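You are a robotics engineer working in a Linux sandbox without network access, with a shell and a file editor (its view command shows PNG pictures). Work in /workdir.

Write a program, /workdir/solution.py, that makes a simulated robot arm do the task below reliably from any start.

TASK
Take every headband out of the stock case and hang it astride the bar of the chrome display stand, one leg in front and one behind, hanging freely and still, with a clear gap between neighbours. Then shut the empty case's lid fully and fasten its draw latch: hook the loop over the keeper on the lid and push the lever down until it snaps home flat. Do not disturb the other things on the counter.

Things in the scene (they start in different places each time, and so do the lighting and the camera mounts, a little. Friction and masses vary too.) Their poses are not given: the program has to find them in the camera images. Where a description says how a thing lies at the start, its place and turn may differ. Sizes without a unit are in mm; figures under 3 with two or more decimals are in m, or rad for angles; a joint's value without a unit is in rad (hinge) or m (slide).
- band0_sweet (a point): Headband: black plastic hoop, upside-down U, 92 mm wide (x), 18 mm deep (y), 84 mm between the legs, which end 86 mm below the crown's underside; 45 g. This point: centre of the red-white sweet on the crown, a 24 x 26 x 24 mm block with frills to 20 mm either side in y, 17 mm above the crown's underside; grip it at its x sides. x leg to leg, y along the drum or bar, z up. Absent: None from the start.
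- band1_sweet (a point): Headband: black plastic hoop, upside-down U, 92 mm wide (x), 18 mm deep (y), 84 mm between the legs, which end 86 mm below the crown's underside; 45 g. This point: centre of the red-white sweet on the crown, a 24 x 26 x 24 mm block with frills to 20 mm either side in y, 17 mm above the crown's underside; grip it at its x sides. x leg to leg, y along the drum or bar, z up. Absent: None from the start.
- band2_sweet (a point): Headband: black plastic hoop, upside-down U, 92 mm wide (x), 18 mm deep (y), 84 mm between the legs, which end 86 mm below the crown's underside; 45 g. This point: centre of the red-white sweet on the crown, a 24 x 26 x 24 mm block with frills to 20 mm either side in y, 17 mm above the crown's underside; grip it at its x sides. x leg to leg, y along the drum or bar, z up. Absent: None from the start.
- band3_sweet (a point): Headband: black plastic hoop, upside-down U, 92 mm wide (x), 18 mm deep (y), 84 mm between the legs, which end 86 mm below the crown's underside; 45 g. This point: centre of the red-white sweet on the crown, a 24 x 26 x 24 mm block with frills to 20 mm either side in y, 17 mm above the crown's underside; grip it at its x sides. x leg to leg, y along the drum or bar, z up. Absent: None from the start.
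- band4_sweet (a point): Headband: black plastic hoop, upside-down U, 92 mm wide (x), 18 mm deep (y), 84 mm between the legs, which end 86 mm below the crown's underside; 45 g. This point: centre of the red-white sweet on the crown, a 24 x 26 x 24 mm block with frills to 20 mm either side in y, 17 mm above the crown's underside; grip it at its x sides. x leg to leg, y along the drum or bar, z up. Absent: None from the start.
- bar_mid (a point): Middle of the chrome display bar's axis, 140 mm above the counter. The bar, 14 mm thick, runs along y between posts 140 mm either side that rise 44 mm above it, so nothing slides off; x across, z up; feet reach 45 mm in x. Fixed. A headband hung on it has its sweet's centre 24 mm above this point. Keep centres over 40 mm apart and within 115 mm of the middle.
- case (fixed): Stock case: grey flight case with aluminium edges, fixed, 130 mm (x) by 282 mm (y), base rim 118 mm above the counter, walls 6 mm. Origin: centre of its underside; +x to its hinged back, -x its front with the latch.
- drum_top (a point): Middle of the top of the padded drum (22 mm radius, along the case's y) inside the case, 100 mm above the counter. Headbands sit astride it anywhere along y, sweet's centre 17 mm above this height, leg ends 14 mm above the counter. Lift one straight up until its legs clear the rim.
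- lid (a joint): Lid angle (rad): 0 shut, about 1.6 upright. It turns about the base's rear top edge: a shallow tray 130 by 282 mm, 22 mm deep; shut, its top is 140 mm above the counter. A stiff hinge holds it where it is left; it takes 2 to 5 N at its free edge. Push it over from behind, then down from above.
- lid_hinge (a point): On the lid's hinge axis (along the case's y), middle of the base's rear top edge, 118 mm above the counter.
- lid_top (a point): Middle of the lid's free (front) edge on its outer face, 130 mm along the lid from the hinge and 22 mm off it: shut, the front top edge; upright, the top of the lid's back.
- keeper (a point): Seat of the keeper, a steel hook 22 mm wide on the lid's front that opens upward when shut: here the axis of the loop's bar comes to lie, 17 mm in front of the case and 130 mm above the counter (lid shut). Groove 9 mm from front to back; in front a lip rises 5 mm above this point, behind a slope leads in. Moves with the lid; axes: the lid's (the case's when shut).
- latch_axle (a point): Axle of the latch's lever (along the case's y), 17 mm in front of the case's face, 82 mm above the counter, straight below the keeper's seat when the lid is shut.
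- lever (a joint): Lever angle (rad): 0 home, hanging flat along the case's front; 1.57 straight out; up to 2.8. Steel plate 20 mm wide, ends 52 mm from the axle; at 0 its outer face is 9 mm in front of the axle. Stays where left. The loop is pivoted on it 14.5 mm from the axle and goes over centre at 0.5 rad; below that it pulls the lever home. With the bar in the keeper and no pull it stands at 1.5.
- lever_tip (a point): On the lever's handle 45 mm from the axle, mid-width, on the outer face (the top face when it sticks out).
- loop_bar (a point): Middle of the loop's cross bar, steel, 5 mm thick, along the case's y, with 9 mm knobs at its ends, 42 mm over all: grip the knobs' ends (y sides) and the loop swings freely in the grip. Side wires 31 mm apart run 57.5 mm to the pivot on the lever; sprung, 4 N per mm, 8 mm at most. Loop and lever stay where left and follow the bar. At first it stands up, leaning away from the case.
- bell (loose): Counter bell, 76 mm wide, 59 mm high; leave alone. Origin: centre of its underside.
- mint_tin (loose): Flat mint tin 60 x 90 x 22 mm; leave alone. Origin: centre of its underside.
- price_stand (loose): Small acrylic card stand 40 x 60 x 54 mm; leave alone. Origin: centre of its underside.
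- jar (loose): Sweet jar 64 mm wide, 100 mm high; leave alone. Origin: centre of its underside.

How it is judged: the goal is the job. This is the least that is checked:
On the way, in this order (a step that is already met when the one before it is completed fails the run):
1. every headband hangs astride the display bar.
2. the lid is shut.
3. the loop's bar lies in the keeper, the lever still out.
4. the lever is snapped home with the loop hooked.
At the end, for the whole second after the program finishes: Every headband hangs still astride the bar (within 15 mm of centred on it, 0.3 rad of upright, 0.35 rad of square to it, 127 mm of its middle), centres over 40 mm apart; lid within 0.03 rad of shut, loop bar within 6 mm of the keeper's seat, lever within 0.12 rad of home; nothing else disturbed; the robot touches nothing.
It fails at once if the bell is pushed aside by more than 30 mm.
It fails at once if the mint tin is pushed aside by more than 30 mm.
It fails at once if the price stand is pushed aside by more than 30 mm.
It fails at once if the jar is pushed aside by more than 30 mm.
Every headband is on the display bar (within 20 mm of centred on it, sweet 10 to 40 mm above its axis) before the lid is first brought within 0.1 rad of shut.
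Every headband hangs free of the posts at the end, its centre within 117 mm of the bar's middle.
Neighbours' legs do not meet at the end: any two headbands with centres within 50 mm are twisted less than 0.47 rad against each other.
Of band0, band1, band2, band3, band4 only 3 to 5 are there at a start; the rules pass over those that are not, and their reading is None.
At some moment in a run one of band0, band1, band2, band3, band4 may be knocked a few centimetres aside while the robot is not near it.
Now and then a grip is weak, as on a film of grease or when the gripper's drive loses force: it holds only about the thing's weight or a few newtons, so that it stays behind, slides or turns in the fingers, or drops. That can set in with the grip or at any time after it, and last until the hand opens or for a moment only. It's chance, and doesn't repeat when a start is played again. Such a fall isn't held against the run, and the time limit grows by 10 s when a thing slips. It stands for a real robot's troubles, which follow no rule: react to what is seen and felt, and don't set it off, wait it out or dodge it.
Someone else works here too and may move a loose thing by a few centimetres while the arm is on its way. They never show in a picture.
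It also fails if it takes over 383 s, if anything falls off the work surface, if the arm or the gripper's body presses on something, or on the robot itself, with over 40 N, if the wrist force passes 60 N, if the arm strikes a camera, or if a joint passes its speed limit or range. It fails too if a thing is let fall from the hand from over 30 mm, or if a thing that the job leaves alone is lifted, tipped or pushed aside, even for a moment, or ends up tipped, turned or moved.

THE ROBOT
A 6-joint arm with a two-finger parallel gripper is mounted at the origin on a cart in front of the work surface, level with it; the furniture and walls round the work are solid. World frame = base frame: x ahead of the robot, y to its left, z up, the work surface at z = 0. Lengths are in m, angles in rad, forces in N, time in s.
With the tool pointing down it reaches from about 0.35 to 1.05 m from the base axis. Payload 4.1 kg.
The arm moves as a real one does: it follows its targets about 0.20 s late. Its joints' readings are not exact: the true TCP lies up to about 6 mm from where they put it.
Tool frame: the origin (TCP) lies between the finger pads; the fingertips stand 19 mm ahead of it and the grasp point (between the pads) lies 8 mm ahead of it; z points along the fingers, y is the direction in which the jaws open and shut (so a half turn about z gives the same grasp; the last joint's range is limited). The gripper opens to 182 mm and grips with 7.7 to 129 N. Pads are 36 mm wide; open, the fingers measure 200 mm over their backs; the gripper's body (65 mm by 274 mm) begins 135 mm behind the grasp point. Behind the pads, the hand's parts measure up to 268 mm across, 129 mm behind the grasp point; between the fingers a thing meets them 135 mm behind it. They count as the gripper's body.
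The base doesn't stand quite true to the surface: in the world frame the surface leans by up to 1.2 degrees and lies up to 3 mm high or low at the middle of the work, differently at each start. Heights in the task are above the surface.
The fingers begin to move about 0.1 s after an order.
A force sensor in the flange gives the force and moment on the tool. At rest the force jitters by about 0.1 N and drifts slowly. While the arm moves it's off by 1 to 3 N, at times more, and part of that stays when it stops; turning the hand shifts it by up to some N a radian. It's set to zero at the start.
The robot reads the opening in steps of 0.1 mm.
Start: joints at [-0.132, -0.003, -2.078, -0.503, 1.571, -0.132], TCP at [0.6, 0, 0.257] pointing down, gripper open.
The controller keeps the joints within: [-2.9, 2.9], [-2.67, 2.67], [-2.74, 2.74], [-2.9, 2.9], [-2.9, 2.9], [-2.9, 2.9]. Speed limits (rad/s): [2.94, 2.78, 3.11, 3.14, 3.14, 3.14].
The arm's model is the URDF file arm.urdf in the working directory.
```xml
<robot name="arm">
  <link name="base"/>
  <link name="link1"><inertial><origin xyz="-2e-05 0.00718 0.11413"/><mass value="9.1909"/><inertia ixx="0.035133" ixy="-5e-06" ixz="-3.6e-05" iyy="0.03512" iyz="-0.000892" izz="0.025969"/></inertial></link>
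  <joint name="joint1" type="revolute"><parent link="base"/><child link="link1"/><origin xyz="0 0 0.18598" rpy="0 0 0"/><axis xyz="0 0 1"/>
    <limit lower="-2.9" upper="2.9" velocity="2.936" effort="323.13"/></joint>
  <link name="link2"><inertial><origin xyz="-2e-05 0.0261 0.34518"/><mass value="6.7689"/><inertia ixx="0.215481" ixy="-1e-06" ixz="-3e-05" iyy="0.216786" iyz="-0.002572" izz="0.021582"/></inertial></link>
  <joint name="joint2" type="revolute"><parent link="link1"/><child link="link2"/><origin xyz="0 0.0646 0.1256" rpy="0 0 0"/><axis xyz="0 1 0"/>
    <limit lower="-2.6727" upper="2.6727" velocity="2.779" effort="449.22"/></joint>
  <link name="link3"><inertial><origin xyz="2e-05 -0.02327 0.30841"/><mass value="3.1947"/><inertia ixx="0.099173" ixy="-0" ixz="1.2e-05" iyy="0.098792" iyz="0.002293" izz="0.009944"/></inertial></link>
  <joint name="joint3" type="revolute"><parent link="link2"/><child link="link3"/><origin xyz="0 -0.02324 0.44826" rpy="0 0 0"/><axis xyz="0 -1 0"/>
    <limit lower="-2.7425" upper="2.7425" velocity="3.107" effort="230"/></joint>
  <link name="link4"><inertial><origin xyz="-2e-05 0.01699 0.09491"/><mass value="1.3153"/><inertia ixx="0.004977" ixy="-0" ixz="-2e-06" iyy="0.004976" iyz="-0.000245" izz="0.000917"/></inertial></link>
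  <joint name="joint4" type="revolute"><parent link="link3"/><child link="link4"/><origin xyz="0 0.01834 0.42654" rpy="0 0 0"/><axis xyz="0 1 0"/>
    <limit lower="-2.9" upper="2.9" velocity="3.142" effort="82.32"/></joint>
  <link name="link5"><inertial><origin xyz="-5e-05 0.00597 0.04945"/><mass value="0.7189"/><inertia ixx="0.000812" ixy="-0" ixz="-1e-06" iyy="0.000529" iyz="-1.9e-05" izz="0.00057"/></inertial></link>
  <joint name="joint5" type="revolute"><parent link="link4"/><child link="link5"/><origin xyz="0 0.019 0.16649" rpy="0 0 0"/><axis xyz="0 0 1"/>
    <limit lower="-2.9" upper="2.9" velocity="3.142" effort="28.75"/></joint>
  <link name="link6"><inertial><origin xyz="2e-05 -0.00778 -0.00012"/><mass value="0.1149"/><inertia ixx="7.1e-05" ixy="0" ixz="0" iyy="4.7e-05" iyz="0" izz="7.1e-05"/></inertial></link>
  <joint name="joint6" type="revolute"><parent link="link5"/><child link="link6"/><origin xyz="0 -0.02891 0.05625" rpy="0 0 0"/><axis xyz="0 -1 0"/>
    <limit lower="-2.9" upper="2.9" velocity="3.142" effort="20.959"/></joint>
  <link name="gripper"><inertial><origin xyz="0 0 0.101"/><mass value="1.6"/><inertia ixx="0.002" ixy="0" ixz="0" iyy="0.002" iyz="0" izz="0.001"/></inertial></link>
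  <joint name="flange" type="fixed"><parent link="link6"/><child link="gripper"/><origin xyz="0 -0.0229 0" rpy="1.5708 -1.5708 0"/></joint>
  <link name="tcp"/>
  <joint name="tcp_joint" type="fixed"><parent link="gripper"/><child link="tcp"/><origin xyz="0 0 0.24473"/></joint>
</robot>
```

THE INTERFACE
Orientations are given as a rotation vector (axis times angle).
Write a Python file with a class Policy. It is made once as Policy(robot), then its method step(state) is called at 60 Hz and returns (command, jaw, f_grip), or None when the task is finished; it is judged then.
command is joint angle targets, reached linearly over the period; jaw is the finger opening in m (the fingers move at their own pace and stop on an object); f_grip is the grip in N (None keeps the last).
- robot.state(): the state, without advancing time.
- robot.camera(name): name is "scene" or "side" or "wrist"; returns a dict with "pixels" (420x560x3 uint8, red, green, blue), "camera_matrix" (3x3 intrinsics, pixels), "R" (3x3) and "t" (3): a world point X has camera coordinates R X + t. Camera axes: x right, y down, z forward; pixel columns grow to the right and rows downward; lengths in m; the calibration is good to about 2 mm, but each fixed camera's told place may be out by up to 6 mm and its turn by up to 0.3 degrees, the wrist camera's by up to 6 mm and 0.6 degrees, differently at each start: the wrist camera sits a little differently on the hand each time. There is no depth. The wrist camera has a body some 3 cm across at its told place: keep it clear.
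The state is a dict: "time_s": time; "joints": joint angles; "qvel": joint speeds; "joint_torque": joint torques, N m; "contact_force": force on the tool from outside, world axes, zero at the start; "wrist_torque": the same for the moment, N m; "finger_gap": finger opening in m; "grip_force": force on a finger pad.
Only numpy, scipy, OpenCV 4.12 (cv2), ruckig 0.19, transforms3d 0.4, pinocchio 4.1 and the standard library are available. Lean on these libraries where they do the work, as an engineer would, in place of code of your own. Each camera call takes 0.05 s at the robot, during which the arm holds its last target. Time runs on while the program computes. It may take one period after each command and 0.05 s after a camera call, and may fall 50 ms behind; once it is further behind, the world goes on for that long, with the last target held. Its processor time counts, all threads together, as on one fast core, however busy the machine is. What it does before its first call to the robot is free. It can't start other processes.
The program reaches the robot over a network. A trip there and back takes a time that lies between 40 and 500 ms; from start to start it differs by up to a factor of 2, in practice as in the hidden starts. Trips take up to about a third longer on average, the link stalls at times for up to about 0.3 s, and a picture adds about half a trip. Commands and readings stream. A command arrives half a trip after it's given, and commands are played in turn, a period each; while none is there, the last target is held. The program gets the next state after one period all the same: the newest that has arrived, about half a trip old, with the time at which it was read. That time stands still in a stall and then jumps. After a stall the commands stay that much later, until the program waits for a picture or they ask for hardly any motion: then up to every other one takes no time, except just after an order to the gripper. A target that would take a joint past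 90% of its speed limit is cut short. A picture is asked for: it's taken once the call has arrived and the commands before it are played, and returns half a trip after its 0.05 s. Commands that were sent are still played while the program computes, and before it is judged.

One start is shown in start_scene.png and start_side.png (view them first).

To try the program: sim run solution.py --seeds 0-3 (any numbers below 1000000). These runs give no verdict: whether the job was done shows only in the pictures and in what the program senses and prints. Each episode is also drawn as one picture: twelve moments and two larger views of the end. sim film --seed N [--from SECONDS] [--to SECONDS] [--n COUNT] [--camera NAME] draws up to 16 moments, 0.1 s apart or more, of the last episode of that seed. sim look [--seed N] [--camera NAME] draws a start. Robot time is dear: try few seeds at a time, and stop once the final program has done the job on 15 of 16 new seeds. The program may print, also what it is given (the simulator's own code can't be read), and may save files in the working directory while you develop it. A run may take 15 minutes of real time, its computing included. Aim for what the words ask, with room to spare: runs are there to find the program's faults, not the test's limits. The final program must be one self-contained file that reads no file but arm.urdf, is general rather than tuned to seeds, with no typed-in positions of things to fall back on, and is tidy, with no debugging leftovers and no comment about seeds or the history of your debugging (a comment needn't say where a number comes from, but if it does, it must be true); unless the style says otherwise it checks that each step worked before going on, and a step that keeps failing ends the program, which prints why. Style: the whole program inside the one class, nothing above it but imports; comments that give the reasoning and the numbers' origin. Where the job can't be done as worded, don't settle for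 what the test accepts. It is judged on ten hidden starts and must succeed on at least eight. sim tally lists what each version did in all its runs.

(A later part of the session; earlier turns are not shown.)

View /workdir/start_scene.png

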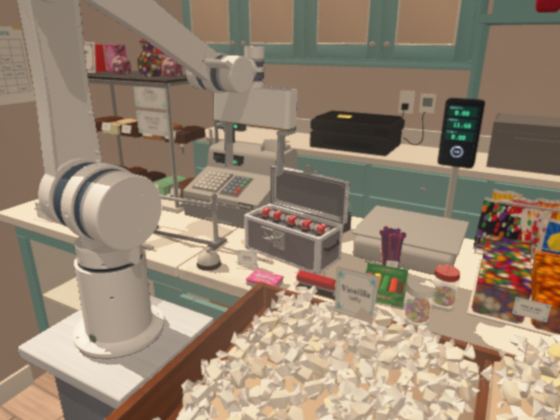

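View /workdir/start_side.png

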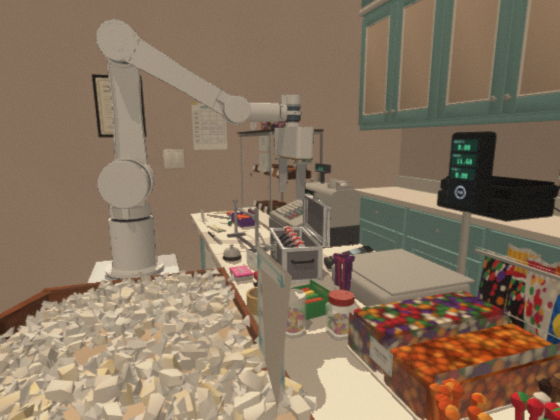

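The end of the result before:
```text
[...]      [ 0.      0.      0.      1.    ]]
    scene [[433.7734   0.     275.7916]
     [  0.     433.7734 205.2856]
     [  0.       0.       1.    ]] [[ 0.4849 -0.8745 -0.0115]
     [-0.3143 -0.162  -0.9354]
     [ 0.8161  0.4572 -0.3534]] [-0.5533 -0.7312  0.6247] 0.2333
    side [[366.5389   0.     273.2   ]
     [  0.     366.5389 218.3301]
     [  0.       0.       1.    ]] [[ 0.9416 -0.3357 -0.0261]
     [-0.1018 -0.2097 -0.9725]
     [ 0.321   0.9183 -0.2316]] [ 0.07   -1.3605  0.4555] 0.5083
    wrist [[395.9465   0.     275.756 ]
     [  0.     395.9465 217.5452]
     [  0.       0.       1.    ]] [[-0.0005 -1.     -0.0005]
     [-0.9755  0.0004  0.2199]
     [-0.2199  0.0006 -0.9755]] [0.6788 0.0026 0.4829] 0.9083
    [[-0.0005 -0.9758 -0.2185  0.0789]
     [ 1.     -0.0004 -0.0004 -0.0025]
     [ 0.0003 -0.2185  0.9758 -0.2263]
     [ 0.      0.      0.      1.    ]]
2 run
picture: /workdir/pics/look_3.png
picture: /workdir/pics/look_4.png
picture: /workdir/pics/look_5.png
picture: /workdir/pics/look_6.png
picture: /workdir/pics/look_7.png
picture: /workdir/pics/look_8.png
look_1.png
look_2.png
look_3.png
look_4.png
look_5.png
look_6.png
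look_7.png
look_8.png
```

```bash
cd /workdir; python3 -c "
import cv2,numpy as np
im=[cv2.resize(cv2.imread(f'pics/look_{i}.png')[110:340,110:480],None,fx=2,fy=2,interpolation=cv2.INTER_CUBIC) for i in range(3,9)]
cv2.imwrite('data/m.png',np.vstack([np.hstack(im[i:i+2]) for i in (0,2,4)]))"; python3 -c "import matplotlib; print(1)"; python3 -c "import pinocchio, ruckig, scipy; print(scipy.__version__)"
```

View /workdir/data/m.png

```text
1.16.1
Traceback (most recent call last):
  File "<string>", line 1, in <module>
    import matplotlib; print(1)
    ^^^^^^^^^^^^^^^^^
ModuleNotFoundError: No module named 'matplotlib'
```

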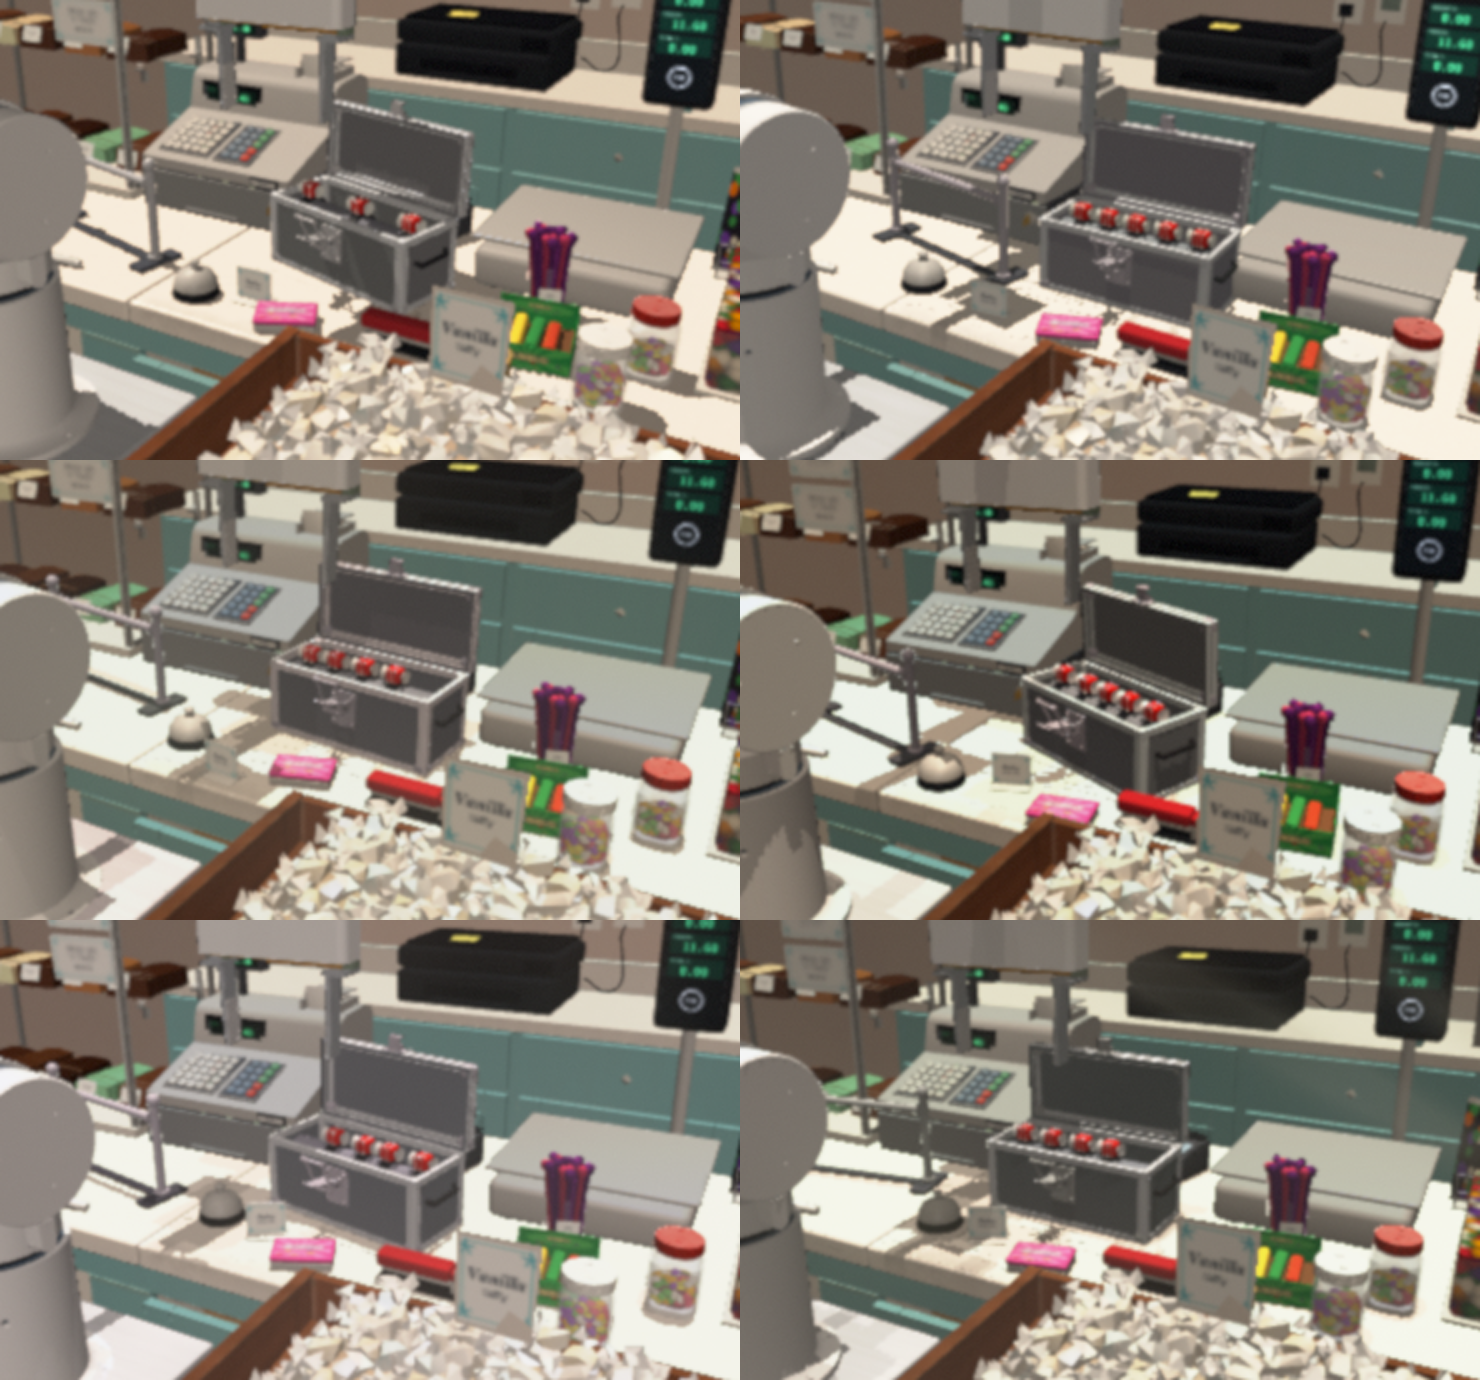

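```bash
cd /workdir; cat > dev/p1.py <<'E'
import numpy as np, pickle, time, glob
import pinocchio as pin
from scipy.spatial.transform import Rotation as Rot
class Policy:
    def __init__(s, robot):
        s.r=robot
        s.m=pin.buildModelFromUrdf('arm.urdf'); s.d=s.m.createData(); s.f=s.m.getFrameId('tcp')
        s.st=robot.state(); s.q=np.array(s.st['joints']); s.jaw=0.182; s.g=s.run(); s.views=[]
    def fk(s,q):
        pin.framesForwardKinematics(s.m,s.d,q); return s.d.oMf[s.f].homogeneous.copy()
    def ik(s,T,q):
        for i in range(30):
            A=s.fk(q); e=np.r_[T[:3,3]-A[:3,3],pin.log3(T[:3,:3]@A[:3,:3].T)]
            if np.abs(e).max()<1e-6: break
            J=pin.computeFrameJacobian(s.m,s.d,q,s.f,pin.LOCAL_WORLD_ALIGNED)
            q=q+np.linalg.solve(J.T@J+1e-6*np.eye(6),J.T@e)
        return q
    def move(s,p,yaw,tilt=0):
        A=s.fk(s.q); R=(Rot.from_euler('z',yaw)*Rot.from_euler('y',-tilt)*Rot.from_euler('x',np.pi)).as_matrix()
        w=pin.log3(R@A[:3,:3].T); dp=np.array(p)-A[:3,3]
        n=int(60*max(.6,np.linalg.norm(dp)/.25,np.linalg.norm(w)/1.1))
        for i in range(1,n+1):
            u=i/n;u=u**3*(10-15*u+6*u*u);T=np.eye(4);T[:3,:3]=pin.exp3(w*u)@A[:3,:3];T[:3,3]=A[:3,3]+dp*u
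            s.q=s.ik(T,s.q); yield
        for i in range(30): yield
    def snap(s,n='wrist'):
        c=s.r.camera(n); c['q']=s.q.copy(); c['T']=s.fk(s.q); c['st']=s.r.state(); c['Tm']=s.fk(c['st']['joints']); c['name']=n; s.views.append(c)
    def run(s):
        s.snap('scene'); s.snap('side'); s.snap()
        for p,y,t in [((.48,0,.45),0,0),((.48,-.19,.36),0,0),((.42,-.19,.27),0,.45),((.56,-.26,.33),1.57,0),((.46,.12,.30),1.57,0),((.38,.2,.33),0,0),((.46,.28,.30),-1.57,0),((.56,-.12,.33),-1.57,0)]:
            yield from s.move(p,y,t); s.snap()
        for j in (.1,.045,0):
            s.jaw=j
            for i in range(70): yield
            s.snap()
        pickle.dump((s.views,s.log),open('data/s_%d.pkl'%int(abs(s.views[0]['t'][0])*1e5),'wb'))
        print(int(abs(s.views[0]['t'][0])*1e5))
    log=[]
    def step(s,st):
        s.st=st; s.log.append((st,s.q.copy(),s.jaw))
        try: next(s.g)
        except StopIteration: return None
        return s.q,s.jaw,20
E
sim run dev/p1.py --seeds 2-3; ls data pics
```

```text
seed 2: ran (22.81 s)
  peaks (forces smoothed over 0.04 s; joint_speed as a share of its limit): {'wrist_N': 3.66, 'joint_speed': 0.72}
  printed:
    37431
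seed 3: ran (22.7 s)
  peaks (forces smoothed over 0.04 s; joint_speed as a share of its limit): {'wrist_N': 3.64, 'joint_speed': 0.72}
  printed:
    36187
seed 2 drawn, picture: /workdir/pics/film_4_2.png
seed 3 drawn, picture: /workdir/pics/film_4_3.png
2 run
data:
m.png
s_36187.pkl
s_37431.pkl

pics:
film_4_2.png
film_4_3.png
look_1.png
look_2.png
look_3.png
look_4.png
look_5.png
look_6.png
look_7.png
look_8.png
```

```bash
cd /workdir; cat > dev/mont.py <<'E'
import sys,pickle,cv2,numpy as np
def mont(ims,n=3,out='data/m.png'):
    ims=list(ims)
    while len(ims)%n: ims.append(ims[0]*0)
    cv2.imwrite(out,np.vstack([np.hstack(ims[i:i+n]) for i in range(0,len(ims),n)])[:,:,::-1])
if __name__=='__main__':
    v=pickle.load(open(sys.argv[1],'rb'))[0]
    mont([v[i]['pixels'] for i in eval(sys.argv[2])])
E
python3 dev/mont.py data/s_37431.pkl "range(2,14)"
```

View /workdir/data/m.png

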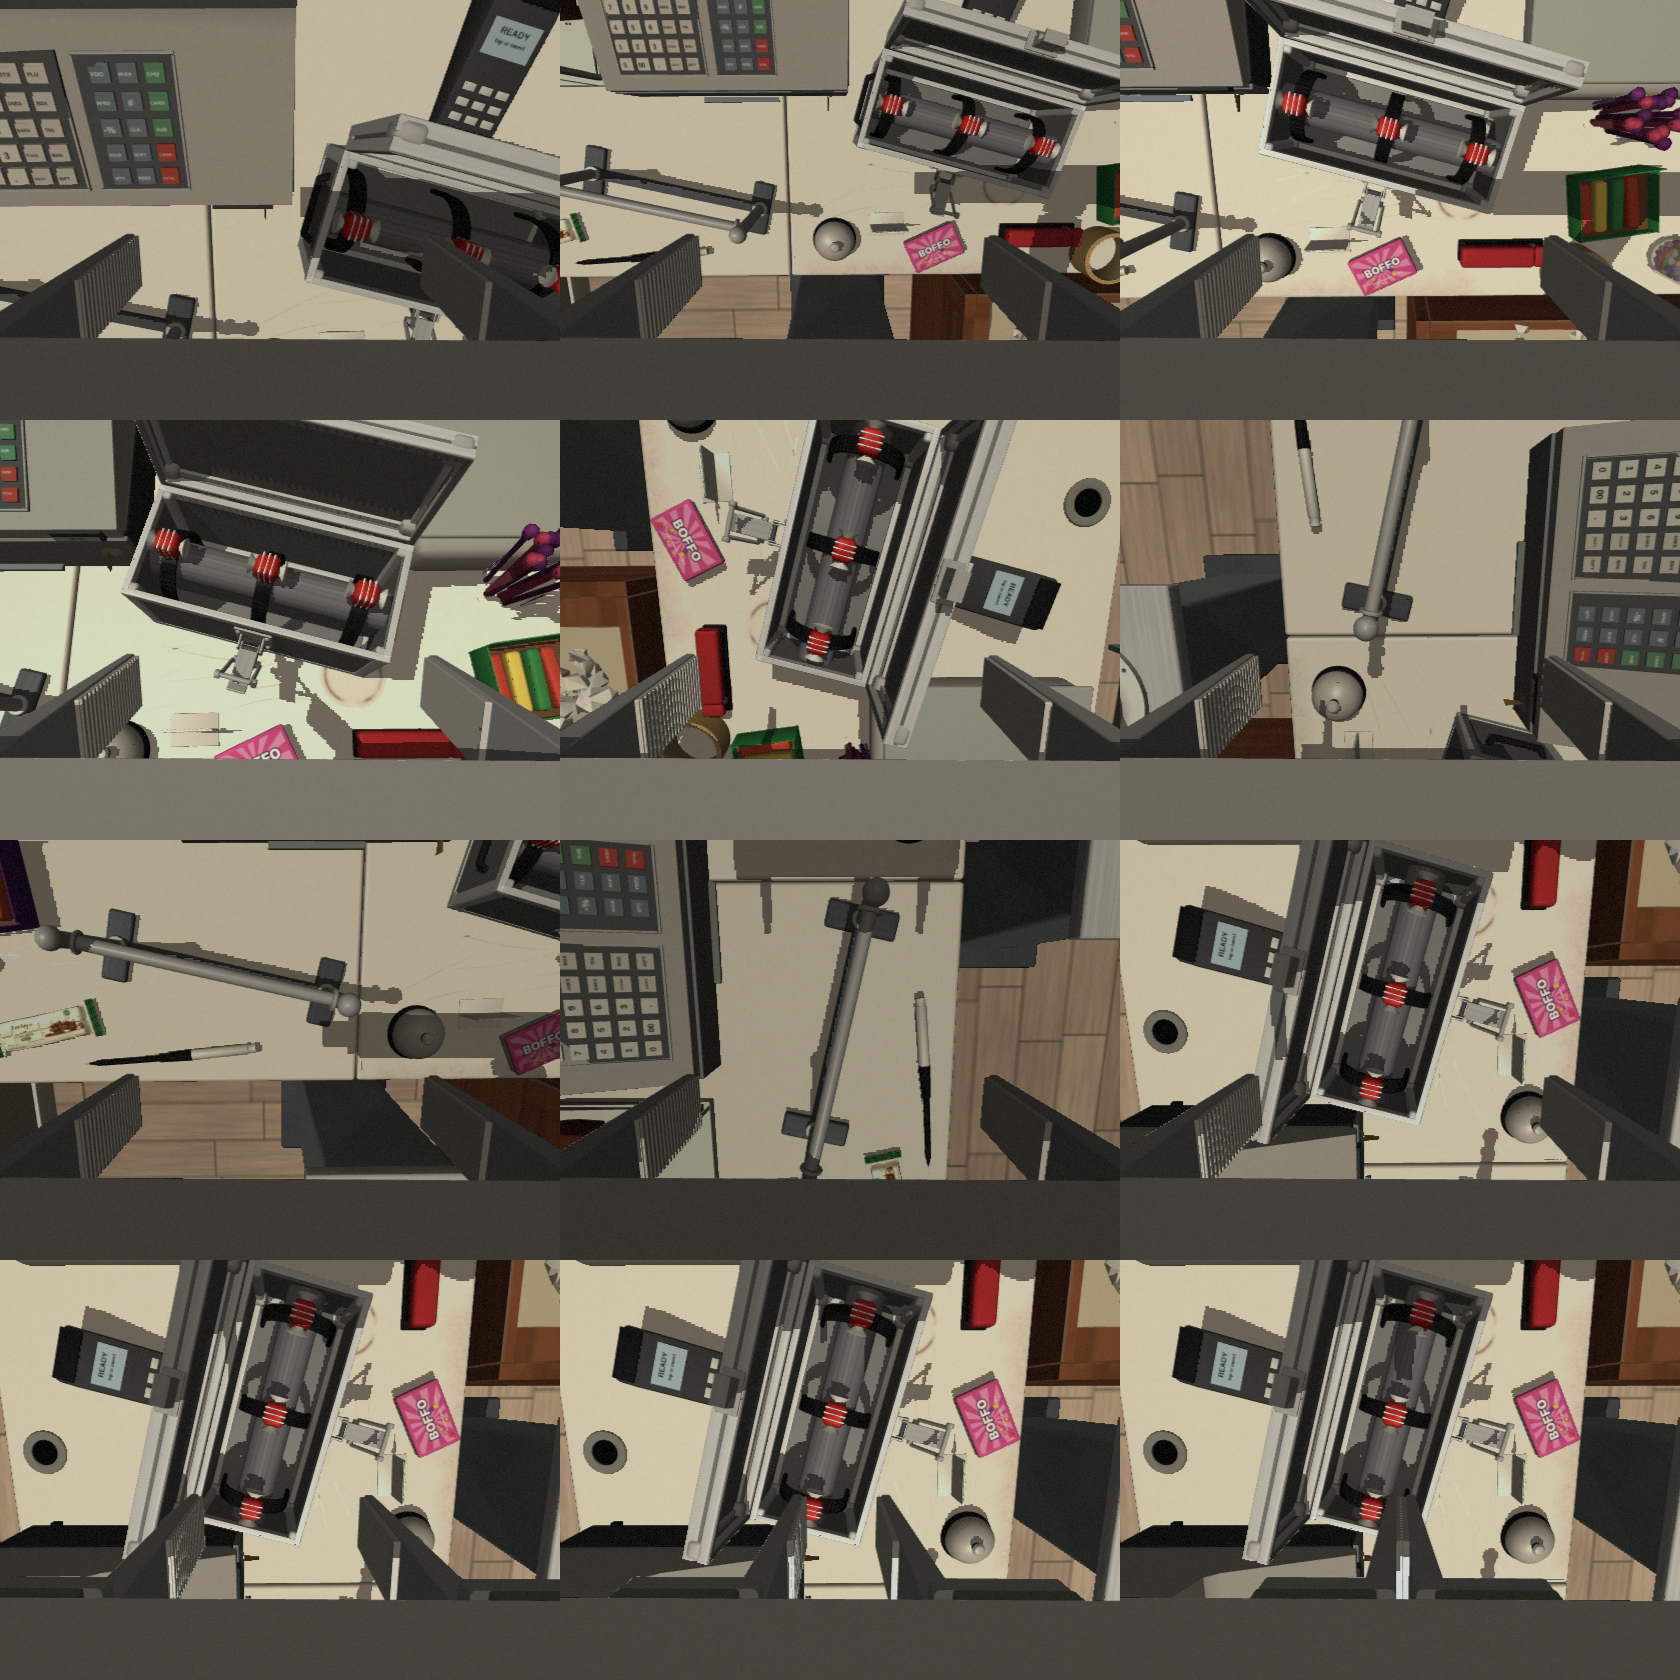

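```bash
cd /workdir; cat > dev/ba.py <<'E'
import sys,pickle,cv2,numpy as np,pinocchio as pin,time
from scipy.optimize import least_squares
np.set_printoptions(precision=3,suppress=True,linewidth=150)
m=pin.buildModelFromUrdf('arm.urdf');d=m.createData();f=m.getFrameId('tcp')
def fk(q): pin.framesForwardKinematics(m,d,q);return d.oMf[f].homogeneous.copy()
for fn in sys.argv[1:]:
    V=pickle.load(open(fn,'rb'))[0][2:11]
    K=V[0]['camera_matrix']
    for v in V:
        C=np.eye(4);C[:3,:3]=v['R'];C[:3,3]=v['t'];v['X']=np.linalg.inv(C@v['Tm'])
        print(v['X'][:3,3]*1e3,(v['Tm']-v['T'])[:3,3]*1e3,(v['st']['joints']-v['q'])*1e3)
    X=V[0]['X'];t=time.process_time()
    S=cv2.SIFT_create(contrastThreshold=.02,enable_precise_upscale=True);F=[S.detectAndCompute(cv2.cvtColor(v['pixels'][:335],cv2.COLOR_RGB2GRAY),None) for v in V]
    M=[]
    for i in range(len(V)):
        for j in range(i):
            ms=[a for a,b in cv2.BFMatcher().knnMatch(F[i][1],F[j][1],k=2) if a.distance<.7*b.distance]
            if ms: M.append([i,j,np.array([F[i][0][a.queryIdx].pt for a in ms]),np.array([F[j][0][a.trainIdx].pt for a in ms])])
    print(time.process_time()-t)
    def res(x):
        D=np.eye(4);D[:3,:3]=pin.exp3(x[3:6]);D[:3,3]=x[:3]
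        P=[fk(v['st']['joints']+x[10:16])@X@D for v in V];o=[]
        def ray(u,T):
            n=(u-K[:2,2]-x[8:10])/(K[0,0]*(1+x[7]));n=n*(1+x[6]*(n**2).sum(1))[:,None];return np.c_[n,np.ones(len(n))]@T[:3,:3].T
        for i,j,a,b in M:
            ra,rb=ray(a,P[i]),ray(b,P[j]);t=P[i][:3,3]-P[j][:3,3]
            o.append((np.cross(ra,rb)@t)/np.sqrt((np.cross(ra,t)**2).sum(1)+(np.cross(rb,t)**2).sum(1))*K[0,0])
        return o
    for mm,r in zip(M,res(np.zeros(16))): k=abs(r)<10;mm[2]=mm[2][k];mm[3]=mm[3][k]
    print(sum(len(a[2]) for a in M), np.median(abs(np.concatenate(res(np.zeros(16))))))
    for name,sg in [('mount',[.004]*3+[.007]*3+[1e-7]*10),('k1',[.004]*3+[.007]*3+[.1]+[1e-7]*9),('k1,f',[.004]*3+[.007]*3+[.1,.02,5,5]+[1e-7]*6),('k1+q',[.004]*3+[.007]*3+[.1,1e-7,1e-7,1e-7]+[.003]*6),('all',[.004]*3+[.007]*3+[.1,.02,5,5]+[.003]*6)]:
        sg=np.array(sg)
        r=least_squares(lambda z:np.r_[np.concatenate(res(z*sg)),z*.3],np.zeros(16),loss='soft_l1',f_scale=.4);x=r.x*sg
        print(name,np.median(abs(r.fun)).round(3),x[:6]*1e3,x[6:10],x[10:]*1e3)
E
python3 dev/ba.py data/s_*.pkl
python3 -c "
import pickle,cv2,sys;sys.path.insert(0,'dev');from mont import *
v=pickle.load(open('data/s_36187.pkl','rb'))[0]
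mont([cv2.resize(v[i]['pixels'][:340,70:490],None,fx=2.2,fy=2.2,interpolation=cv2.INTER_CUBIC) for i in (4,5,6,8)],2)"
```

View /workdir/data/m.png

```text
[  78.902   -2.541 -226.252] [ 0.005 -0.005  0.004] [-0.005  0.001  0.005 -0.008 -0.003  0.011]
[  79.347   -2.854 -224.929] [ 0.018  0.111 -1.025] [ 0.23   1.146 -0.851 -0.314  0.011  0.291]
[  78.822   -2.891 -227.079] [0.222 0.47  0.801] [ 1.011 -0.954  0.713  0.643  0.007  0.037]
[  79.353   -2.168 -226.015] [0.279 0.002 0.051] [ 1.029  1.131  1.04   0.259 -0.845  0.07 ]
[  78.529   -2.951 -226.337] [-0.154  0.052 -0.031] [-0.53  -0.634 -0.912 -0.687  0.968  0.061]
[  78.745   -2.493 -226.203] [-0.016 -0.35   0.844] [-0.663 -1.95   0.069  0.508 -0.123 -0.105]
[  79.128   -2.606 -226.122] [-0.564 -0.317 -1.746] [-0.237  0.603 -2.745 -1.22  -0.123 -0.178]
[  78.968   -2.404 -226.36 ] [-0.349 -0.247  0.046] [-0.096 -0.802 -0.198  1.162 -0.136 -0.131]
[  78.618   -2.263 -226.097] [-0.281  0.631 -0.02 ] [ 0.945 -1.016 -0.988 -0.115 -0.132  0.16 ]
0.992469225
619 1.9729966979878497
mount 0.39 [ 0.956 -2.017  7.506  2.044  1.314 17.327] [-0.  0.  0. -0.] [ 0. -0.  0.  0.  0. -0.]
k1 0.378 [ 0.964 -1.841  6.636  2.339  1.249 17.494] [-0.006  0.     0.     0.   ] [-0.  0. -0.  0. -0.  0.]
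k1,f 0.391 [ 0.983 -0.697  1.405  3.478  2.63  18.305] [-0.006  0.011  0.731  0.452] [ 0. -0. -0.  0.  0.  0.]
k1+q 0.353 [ 0.81  -1.666  5.355  1.956  1.756 14.295] [-0.008  0.     0.     0.   ] [-0.005  1.872  1.851  5.59   0.168  1.454]
all 0.331 [ 0.82  -0.899  2.032  5.398  3.634 14.475] [-0.011  0.008  0.853 -0.806] [0.003 1.777 0.7   4.983 0.386 1.378]
[  78.903   -2.533 -226.244] [ 0.004 -0.016  0.011] [-0.023 -0.013  0.001 -0.012 -0.005 -0.014]
[  79.366   -2.75  -225.044] [ 0.022  0.094 -1.   ] [ 0.202  1.139 -0.811 -0.296  0.003  0.259]
[  78.848   -2.925 -227.034] [0.188 0.392 0.645] [ 0.843 -0.757  0.588  0.527  0.011  0.029]
[  79.367   -2.117 -225.972] [ 0.276 -0.002  0.044] [ 1.02   1.146  1.041  0.263 -0.85   0.062]
[  78.547   -2.91  -226.354] [-0.153  0.076 -0.05 ] [-0.477 -0.609 -0.902 -0.644  0.927  0.045]
[  78.693   -2.461 -226.221] [-0.007 -0.298  0.495] [-0.548 -1.139  0.095  0.44  -0.133 -0.091]
[  79.077   -2.55  -226.287] [-0.666 -0.321 -1.681] [-0.182  0.289 -2.748 -0.923 -0.113 -0.045]
[  79.001   -2.322 -226.429] [-0.269 -0.211  0.027] [-0.105 -0.611 -0.14   0.951 -0.112 -0.087]
[  78.617   -2.48  -226.422] [-0.009  0.168  0.061] [ 0.338 -0.267 -0.209 -0.183 -0.126  0.061]
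0.9641883089999972
1164 2.1349987576994343
mount 0.519 [-0.034 -1.493  2.93   6.815 -3.648  8.997] [-0.  0.  0.  0.] [-0.  0.  0.  0. -0.  0.]
k1 0.494 [-0.029 -0.947  0.58   7.376 -3.707  9.362] [-0.013  0.     0.     0.   ] [ 0.  0. -0.  0. -0.  0.]
k1,f 0.478 [-0.014 -0.411 -1.83   5.047 -3.378  9.549] [-0.011  0.006  0.191  1.458] [ 0. -0. -0.  0. -0.  0.]
k1+q 0.356 [ 0.486  0.741 -6.609  7.729 -4.966  6.952] [-0.01 -0.   -0.   -0.  ] [ 0.009 -6.319  6.194 16.8   -0.367  1.25 ]
all 0.358 [ 0.485  0.891 -7.288  7.369 -5.302  6.877] [-0.01   0.002 -0.144  0.288] [ 0.003 -6.136  6.058 16.775 -0.334  1.255]
```

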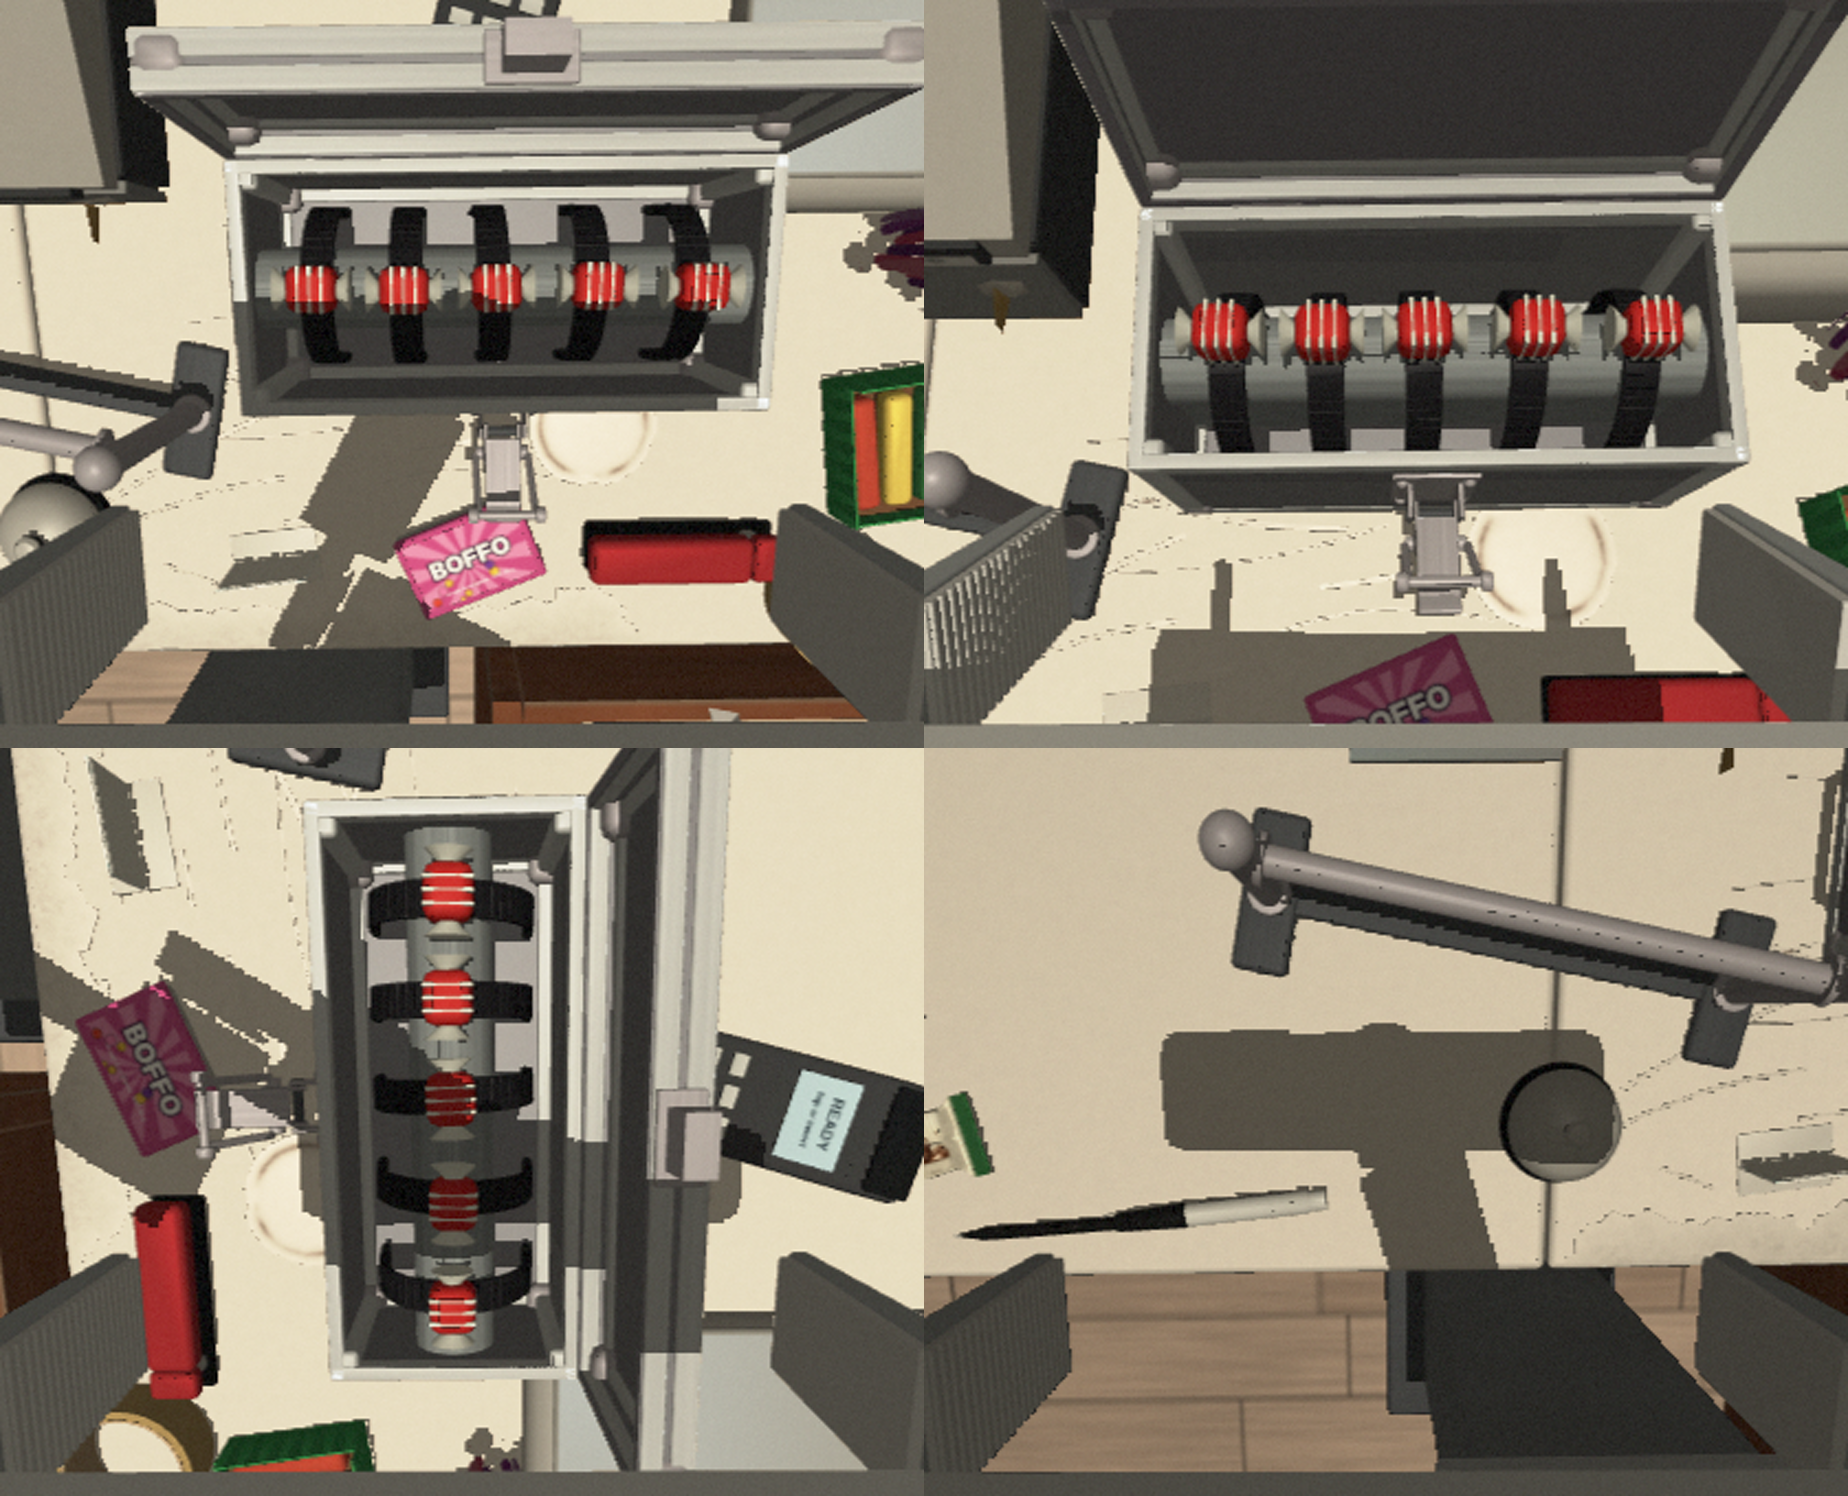

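```bash
cd /workdir; cat > dev/t.py <<'E'
import pickle,numpy as np
np.set_printoptions(precision=2,suppress=True,linewidth=170)
V,L=pickle.load(open('data/s_37431.pkl','rb'))
for v in V[9:]:
    C=np.eye(4);C[:3,:3]=v['R'];C[:3,3]=v['t'];X=np.linalg.inv(C@v['Tm'])
    print(v['st']['time_s'],X[:3,3]*1e3,(v['st']['joints']-v['q'])*1e3,v['st']['finger_gap'],v['st']['grip_force'], v.keys())
for i in list(range(0,260,5))+list(range(len(L)-270,len(L),6)):
    s,q,j=L[i];print(i,s['time_s'],(s['joints']-q)*1e3,s['contact_force'],j,s['finger_gap'],round(s['grip_force'],1))
E
python3 dev/t.py
```

```text
14.55 [  79.     -2.32 -226.43] [-0.11 -0.61 -0.14  0.95 -0.11 -0.09] 0.18204 0.0 dict_keys(['pixels', 'camera_matrix', 'R', 't', 'q', 'T', 'st', 'Tm', 'name'])
17.0417 [  78.62   -2.48 -226.42] [ 0.34 -0.27 -0.21 -0.18 -0.13  0.06] 0.18204 0.0 dict_keys(['pixels', 'camera_matrix', 'R', 't', 'q', 'T', 'st', 'Tm', 'name'])
18.4917 [  78.89   -2.53 -226.25] [-0.02  0.    0.01 -0.05 -0.12  0.  ] 0.100011 0.0 dict_keys(['pixels', 'camera_matrix', 'R', 't', 'q', 'T', 'st', 'Tm', 'name'])
19.975 [  78.91   -2.53 -226.26] [ 0.01 -0.   -0.01 -0.05 -0.11  0.02] 0.044955 0.0 dict_keys(['pixels', 'camera_matrix', 'R', 't', 'q', 'T', 'st', 'Tm', 'name'])
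21.4 [  78.91   -2.53 -226.25] [ 0.01 -0.01  0.   -0.05 -0.12  0.02] 0.000444 0.0 dict_keys(['pixels', 'camera_matrix', 'R', 't', 'q', 'T', 'st', 'Tm', 'name'])
0 0.0 [0. 0. 0. 0. 0. 0.] [0. 0. 0.] 0.182 0.182151 0.0
5 0.8833 [ 0.17  3.48 -0.08 -3.57 -0.    0.16] [ 0.1  -0.06  0.04] 0.182 0.182151 0.0
10 0.9667 [  1.25  23.81  -0.81 -24.57   0.01   1.25] [-0.07  0.04  0.06] 0.182 0.182151 0.0
15 1.025 [  3.66  67.17  -4.19 -71.13   0.02   3.65] [-0.03  0.05  0.11] 0.182 0.182151 0.0
20 1.125 [   7.47  129.95  -13.69 -143.28    0.01    7.48] [-0.1  -0.02 -0.08] 0.182 0.18204 0.0
25 1.2167 [  12.47  198.07  -32.77 -227.81    0.01   12.5 ] [ 0.59 -0.7  -1.23] 0.182 0.18204 0.0
30 1.275 [  18.18  255.67  -61.4  -309.21    0.04   18.2 ] [ 0.87 -1.33 -1.51] 0.182 0.18204 0.0
35 1.375 [  23.86  271.35  -95.05 -352.98    0.02   23.34] [ 1.13 -1.56 -3.5 ] 0.182 0.18204 0.0
40 1.4667 [  27.48  252.96 -119.78 -355.14    0.03   24.  ] [ 1.56  0.67 -4.41] 0.182 0.18204 0.0
45 1.5583 [  26.24  203.93 -122.53 -310.82    0.02   22.17] [ 0.53  1.69 -2.16] 0.182 0.18204 0.0
50 1.6333 [  22.96  152.77 -108.46 -250.12   -0.01   18.86] [ 0.86 -0.65 -1.12] 0.182 0.18204 0.0
55 1.7167 [  17.86   95.12  -78.98 -169.01    0.01   13.85] [-0.02 -1.29 -0.95] 0.182 0.18204 0.0
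60 1.8 [  13.18   50.65  -49.39 -100.28   -0.01    9.35] [-1.25 -0.    1.37] 0.182 0.18204 0.0
65 1.8917 [  9.46  20.01 -24.99 -48.81  -0.     5.89] [-1.22 -0.2   3.27] 0.182 0.18204 0.0
70 1.975 [  7.48   6.66 -12.98 -23.39   0.02   3.93] [-1.29  0.53  0.57] 0.182 0.18204 0.0
75 2.0333 [  6.24   3.25  -8.84 -13.46   0.01   2.66] [-0.26  0.12  0.46] 0.182 0.18204 0.0
80 2.125 [ 4.09  2.53 -5.63 -5.5   0.    1.6 ] [-0.08 -0.22 -0.47] 0.182 0.18204 0.0
85 2.5 [ 0.2   0.98 -0.72 -0.26  0.02  0.27] [-0.06 -0.11 -0.43] 0.182 0.18204 0.0
90 2.5833 [5.73 0.52 2.7  2.8  0.02 5.85] [-0.11  0.04 -0.43] 0.182 0.18204 0.0
95 2.675 [29.37  0.33 15.6  15.54  0.02 29.5 ] [-0.12 -0.07 -0.5 ] 0.182 0.18204 0.0
100 2.7417 [74.78 -1.92 38.87 40.97  0.03 74.87] [ 0.2   0.09 -0.35] 0.182 0.18204 0.0
105 2.7917 [136.78 -10.29  68.08  78.53   0.03 136.67] [ 0.25  0.29 -0.71] 0.182 0.18204 0.0
110 2.9167 [196.51 -27.61  96.72 124.32   0.07 193.55] [-0.43  2.5  -0.19] 0.182 0.18204 0.0
115 3.0 [237.77 -52.04 112.14 158.21   0.09 232.33] [0.74 1.7  2.46] 0.182 0.18204 0.0
120 3.0917 [242.54 -77.23 104.06 171.15   0.07 235.48] [0.12 2.86 1.21] 0.182 0.18204 0.0
125 3.1583 [229.52 -92.49  90.47 170.1    0.04 222.3 ] [0.27 0.49 2.11] 0.182 0.18204 0.0
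130 3.2417 [180.04 -87.69  66.55 140.73   0.01 174.14] [ 0.53 -1.55 -0.4 ] 0.182 0.18204 0.0
135 3.3167 [126.   -69.98  45.9  104.09  -0.01 122.51] [ 1.35 -2.33 -0.25] 0.182 0.18204 0.0
140 3.4167 [ 64.06 -42.13  25.77  59.78  -0.02  64.39] [ 0.03 -1.86 -0.21] 0.182 0.18204 0.0
145 3.5083 [ 26.65 -21.86  15.39  32.1   -0.04  29.87] [ 0.76 -1.64 -0.17] 0.182 0.18204 0.0
150 3.5833 [ 10.54 -12.07  10.59  17.78  -0.02  14.59] [ 0.38 -1.62  0.18] 0.182 0.18204 0.0
155 3.6583 [ 3.94 -7.09  7.12  9.65 -0.03  6.83] [-0.31 -1.11 -0.43] 0.182 0.18204 0.0
160 3.75 [ 1.9  -4.46  4.22  4.78  0.02  2.57] [-0.37 -0.07  0.44] 0.182 0.18204 0.0
165 4.125 [ 0.82 -0.59  0.68  0.61 -0.03  0.05] [ 0.05 -0.38  0.58] 0.182 0.18204 0.0
170 4.2 [ 7.39 12.44 24.13 25.   -8.15  6.82] [-0.03 -0.22  0.64] 0.182 0.18204 0.0
175 4.275 [ 34.96  59.52 113.08 118.18 -41.04  33.33] [ 0.27 -0.14  0.57] 0.182 0.18204 0.0
180 4.3667 [  87.61  130.85  257.58  272.63 -102.97   79.9 ] [ 0.29 -0.22  0.55] 0.182 0.18204 0.0
185 4.45 [ 157.6   197.55  412.28  441.71 -185.13  135.56] [1.04 1.14 1.87] 0.182 0.18204 0.0
190 4.5333 [ 219.05  228.54  512.7   554.88 -255.79  177.87] [ 1.18 -0.05  2.28] 0.182 0.18204 0.0
195 4.5917 [ 246.75  220.84  534.53  584.56 -283.73  193.09] [ 3.25 -0.06  2.32] 0.182 0.18204 0.0
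200 4.7 [ 204.17  153.16  404.55  445.66 -230.    151.8 ] [ 1.95 -1.32  3.91] 0.182 0.18204 0.0
205 4.7333 [ 182.18  127.92  350.04  388.17 -204.24  133.34] [ 2.72 -1.18  4.01] 0.182 0.18204 0.0
210 4.7333 [ 182.18  127.92  350.04  388.17 -204.24  133.34] [ 2.72 -1.18  4.01] 0.182 0.18204 0.0
215 4.95 [ 38.36  19.61  60.14  83.08 -50.66  29.18] [-2.96 -0.1  -2.92] 0.182 0.18204 0.0
220 5.0417 [ 13.05   9.52  19.63  34.86 -24.41  12.21] [-2.5  -0.11 -1.15] 0.182 0.18204 0.0
225 5.125 [  4.5    7.01   7.83  14.99 -12.65   5.27] [-0.66 -0.88 -0.19] 0.182 0.18204 0.0
230 5.2 [ 2.16  5.79  4.99  6.73 -6.72  2.4 ] [-0.4  -0.23 -0.03] 0.182 0.18204 0.0
235 5.5917 [ 0.48 -0.33 -0.67 -1.04 -0.49  2.65] [-0.93 -0.    0.55] 0.182 0.18204 0.0
240 5.6833 [-1.36 -6.67 -9.18 -8.38  0.09 19.18] [-0.67 -0.37  0.63] 0.182 0.18204 0.0
245 5.7583 [ -5.45 -21.29 -29.2  -25.96   1.5   58.65] [-0.65 -0.11  0.76] 0.182 0.18204 0.0
250 5.8167 [-12.81 -45.86 -63.42 -56.02   4.99 124.82] [-0.63 -0.22  0.65] 0.182 0.18204 0.0
255 5.9167 [ -24.35  -80.58 -112.75  -99.05   12.41  212.64] [-0.9  -0.39  0.8 ] 0.182 0.18204 0.0
772 15.7333 [291.18 -68.45 -80.74 -17.91  -0.12 283.01] [-1.41  0.88  0.18] 0.182 0.18204 0.0
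778 15.8333 [249.78 -87.69 -93.42 -12.65  -0.14 242.89] [-2.84 -0.18  1.29] 0.182 0.18204 0.0
784 15.9167 [212.21 -92.7  -93.92 -10.49  -0.12 206.59] [-1.26  1.6   0.24] 0.182 0.18204 0.0
790 16.0167 [157.16 -80.9  -80.4   -8.92  -0.14 153.19] [-1.17 -2.87  0.67] 0.182 0.18204 0.0
796 16.1167 [104.83 -60.41 -59.92  -8.09  -0.16 102.37] [-3.12 -1.05 -0.74] 0.182 0.18204 0.0
802 16.2333 [ 55.41 -35.39 -34.98  -7.55  -0.17  54.37] [-0.57 -3.22  0.67] 0.182 0.18204 0.0
808 16.3167 [ 31.33 -21.53 -21.11  -6.51  -0.15  30.77] [-1.94 -1.7   0.8 ] 0.182 0.18204 0.0
814 16.425 [12.46 -9.36 -8.91 -3.84 -0.15 12.44] [-1.6  -1.48 -0.04] 0.182 0.18204 0.0
820 16.525 [ 4.87 -3.94 -3.69 -2.33 -0.15  4.86] [-1.8  -1.85 -0.14] 0.182 0.18204 0.0
826 16.625 [ 2.33 -2.12 -1.91 -1.41 -0.13  1.88] [-2.45 -0.37 -0.11] 0.182 0.18204 0.0
832 17.0583 [ 0.31 -0.24 -0.19 -0.17 -0.13  0.05] [-2.09 -0.82 -0.1 ] 0.1 0.18204 0.0
838 17.15 [ 0.17 -0.12 -0.12 -0.12 -0.13  0.04] [-2.37 -0.58 -0.13] 0.1 0.18204 0.0
844 17.1917 [ 0.13 -0.1  -0.08 -0.1  -0.13  0.03] [-2.37 -0.82 -0.1 ] 0.1 0.18204 0.0
850 17.35 [ 0.02 -0.04 -0.03 -0.03 -0.13  0.01] [-2.27 -0.62 -0.11] 0.1 0.176601 0.0
856 17.4417 [-0.   -0.01 -0.02 -0.04 -0.14  0.01] [-2.51 -0.89 -0.32] 0.1 0.156954 0.0
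862 17.55 [-0.    0.   -0.01 -0.04 -0.12  0.01] [-2.52 -0.7  -0.24] 0.1 0.130314 0.0
868 17.6417 [-0.    0.   -0.01 -0.04 -0.13  0.01] [-2.42 -0.79 -0.17] 0.1 0.108225 0.0
874 17.75 [ 0.01 -0.   -0.01 -0.05 -0.09  0.01] [-2.44 -0.63 -0.3 ] 0.1 0.100788 0.0
880 17.8583 [-0.01  0.    0.   -0.03 -0.12  0.02] [-2.35 -0.72 -0.21] 0.1 0.100122 0.0
886 17.9417 [-0.02 -0.01  0.01 -0.04 -0.11  0.02] [-2.32 -0.72 -0.11] 0.1 0.100011 0.0
892 18.0417 [-0.01 -0.    0.   -0.03 -0.12  0.03] [-2.52 -0.89 -0.24] 0.1 0.100011 0.0
898 18.1417 [-0.01 -0.01 -0.   -0.04 -0.11  0.01] [-2.4 -0.7 -0.1] 0.1 0.100011 0.0
904 18.5417 [-0.    0.02  0.01 -0.04 -0.12  0.01] [-2.38 -0.82 -0.05] 0.045 0.100011 0.0
910 18.6417 [-0.02  0.    0.   -0.04 -0.13  0.01] [-2.28 -0.58 -0.14] 0.045 0.100011 0.0
916 18.7167 [-0.01 -0.    0.01 -0.05 -0.12  0.01] [-2.26 -0.67 -0.24] 0.045 0.100011 0.0
922 18.8417 [ 0.01 -0.    0.   -0.05 -0.12  0.01] [-2.27 -0.78 -0.22] 0.045 0.093129 0.0
928 18.9333 [ 0.02 -0.   -0.01 -0.05 -0.13  0.  ] [-2.36 -0.88 -0.02] 0.045 0.072927 0.0
934 18.9667 [-0.   -0.    0.01 -0.04 -0.12  0.01] [-2.29 -0.59 -0.17] 0.045 0.064824 0.0
940 19.15 [ 0.01 -0.   -0.01 -0.04 -0.12  0.  ] [-2.38 -0.77 -0.07] 0.045 0.04551 0.0
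946 19.25 [ 0.   -0.02  0.01 -0.03 -0.12  0.01] [-2.36 -0.65 -0.13] 0.045 0.045066 0.0
952 19.3333 [ 0.   -0.01 -0.   -0.02 -0.13  0.  ] [-2.27 -0.73 -0.18] 0.045 0.045066 0.0
958 19.45 [ 0.    0.01  0.   -0.03 -0.11  0.01] [-2.19 -0.7  -0.04] 0.045 0.044955 0.0
964 19.525 [ 0.    0.02 -0.01 -0.03 -0.11  0.02] [-2.2  -0.63 -0.06] 0.045 0.044955 0.0
970 19.65 [ 0.01 -0.01  0.   -0.03 -0.12  0.01] [-2.24 -0.67 -0.28] 0.045 0.044955 0.0
976 20.0417 [ 0.01 -0.02  0.01 -0.05 -0.12 -0.01] [-2.29 -0.69 -0.13] 0 0.044955 0.0
982 20.1583 [ 0.02  0.    0.   -0.03 -0.11  0.01] [-2.31 -0.68 -0.2 ] 0 0.044955 0.0
988 20.2667 [-0.    0.01 -0.01 -0.03 -0.12 -0.  ] [-2.45 -0.68 -0.33] 0 0.040959 0.0
994 20.3583 [-0.01  0.01  0.   -0.04 -0.13  0.01] [-2.53 -0.71 -0.04] 0 0.021867 0.0
1000 20.4583 [-0.03  0.   -0.02 -0.03 -0.11  0.01] [-2.36 -0.59 -0.14] 0 0.003441 0.0
1006 20.5583 [-0.   -0.01 -0.01 -0.04 -0.12  0.01] [-2.18 -0.66 -0.02] 0 0.000444 0.0
1012 20.6583 [ 0.    0.   -0.01 -0.04 -0.1   0.01] [-2.26 -0.74 -0.25] 0 0.000444 0.0
1018 20.7417 [ 0.   -0.    0.01 -0.05 -0.1  -0.  ] [-2.45 -0.74 -0.09] 0 0.000444 0.0
1024 20.8333 [-0.   -0.    0.   -0.04 -0.12  0.03] [-2.28 -0.74 -0.3 ] 0 0.000444 0.0
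1030 20.9583 [-0.01  0.   -0.   -0.02 -0.12  0.  ] [-2.24 -0.83 -0.09] 0 0.000444 0.0
1036 21.0583 [-0.   -0.    0.01 -0.06 -0.12  0.01] [-2.25 -0.58 -0.16] 0 0.000444 0.0
```

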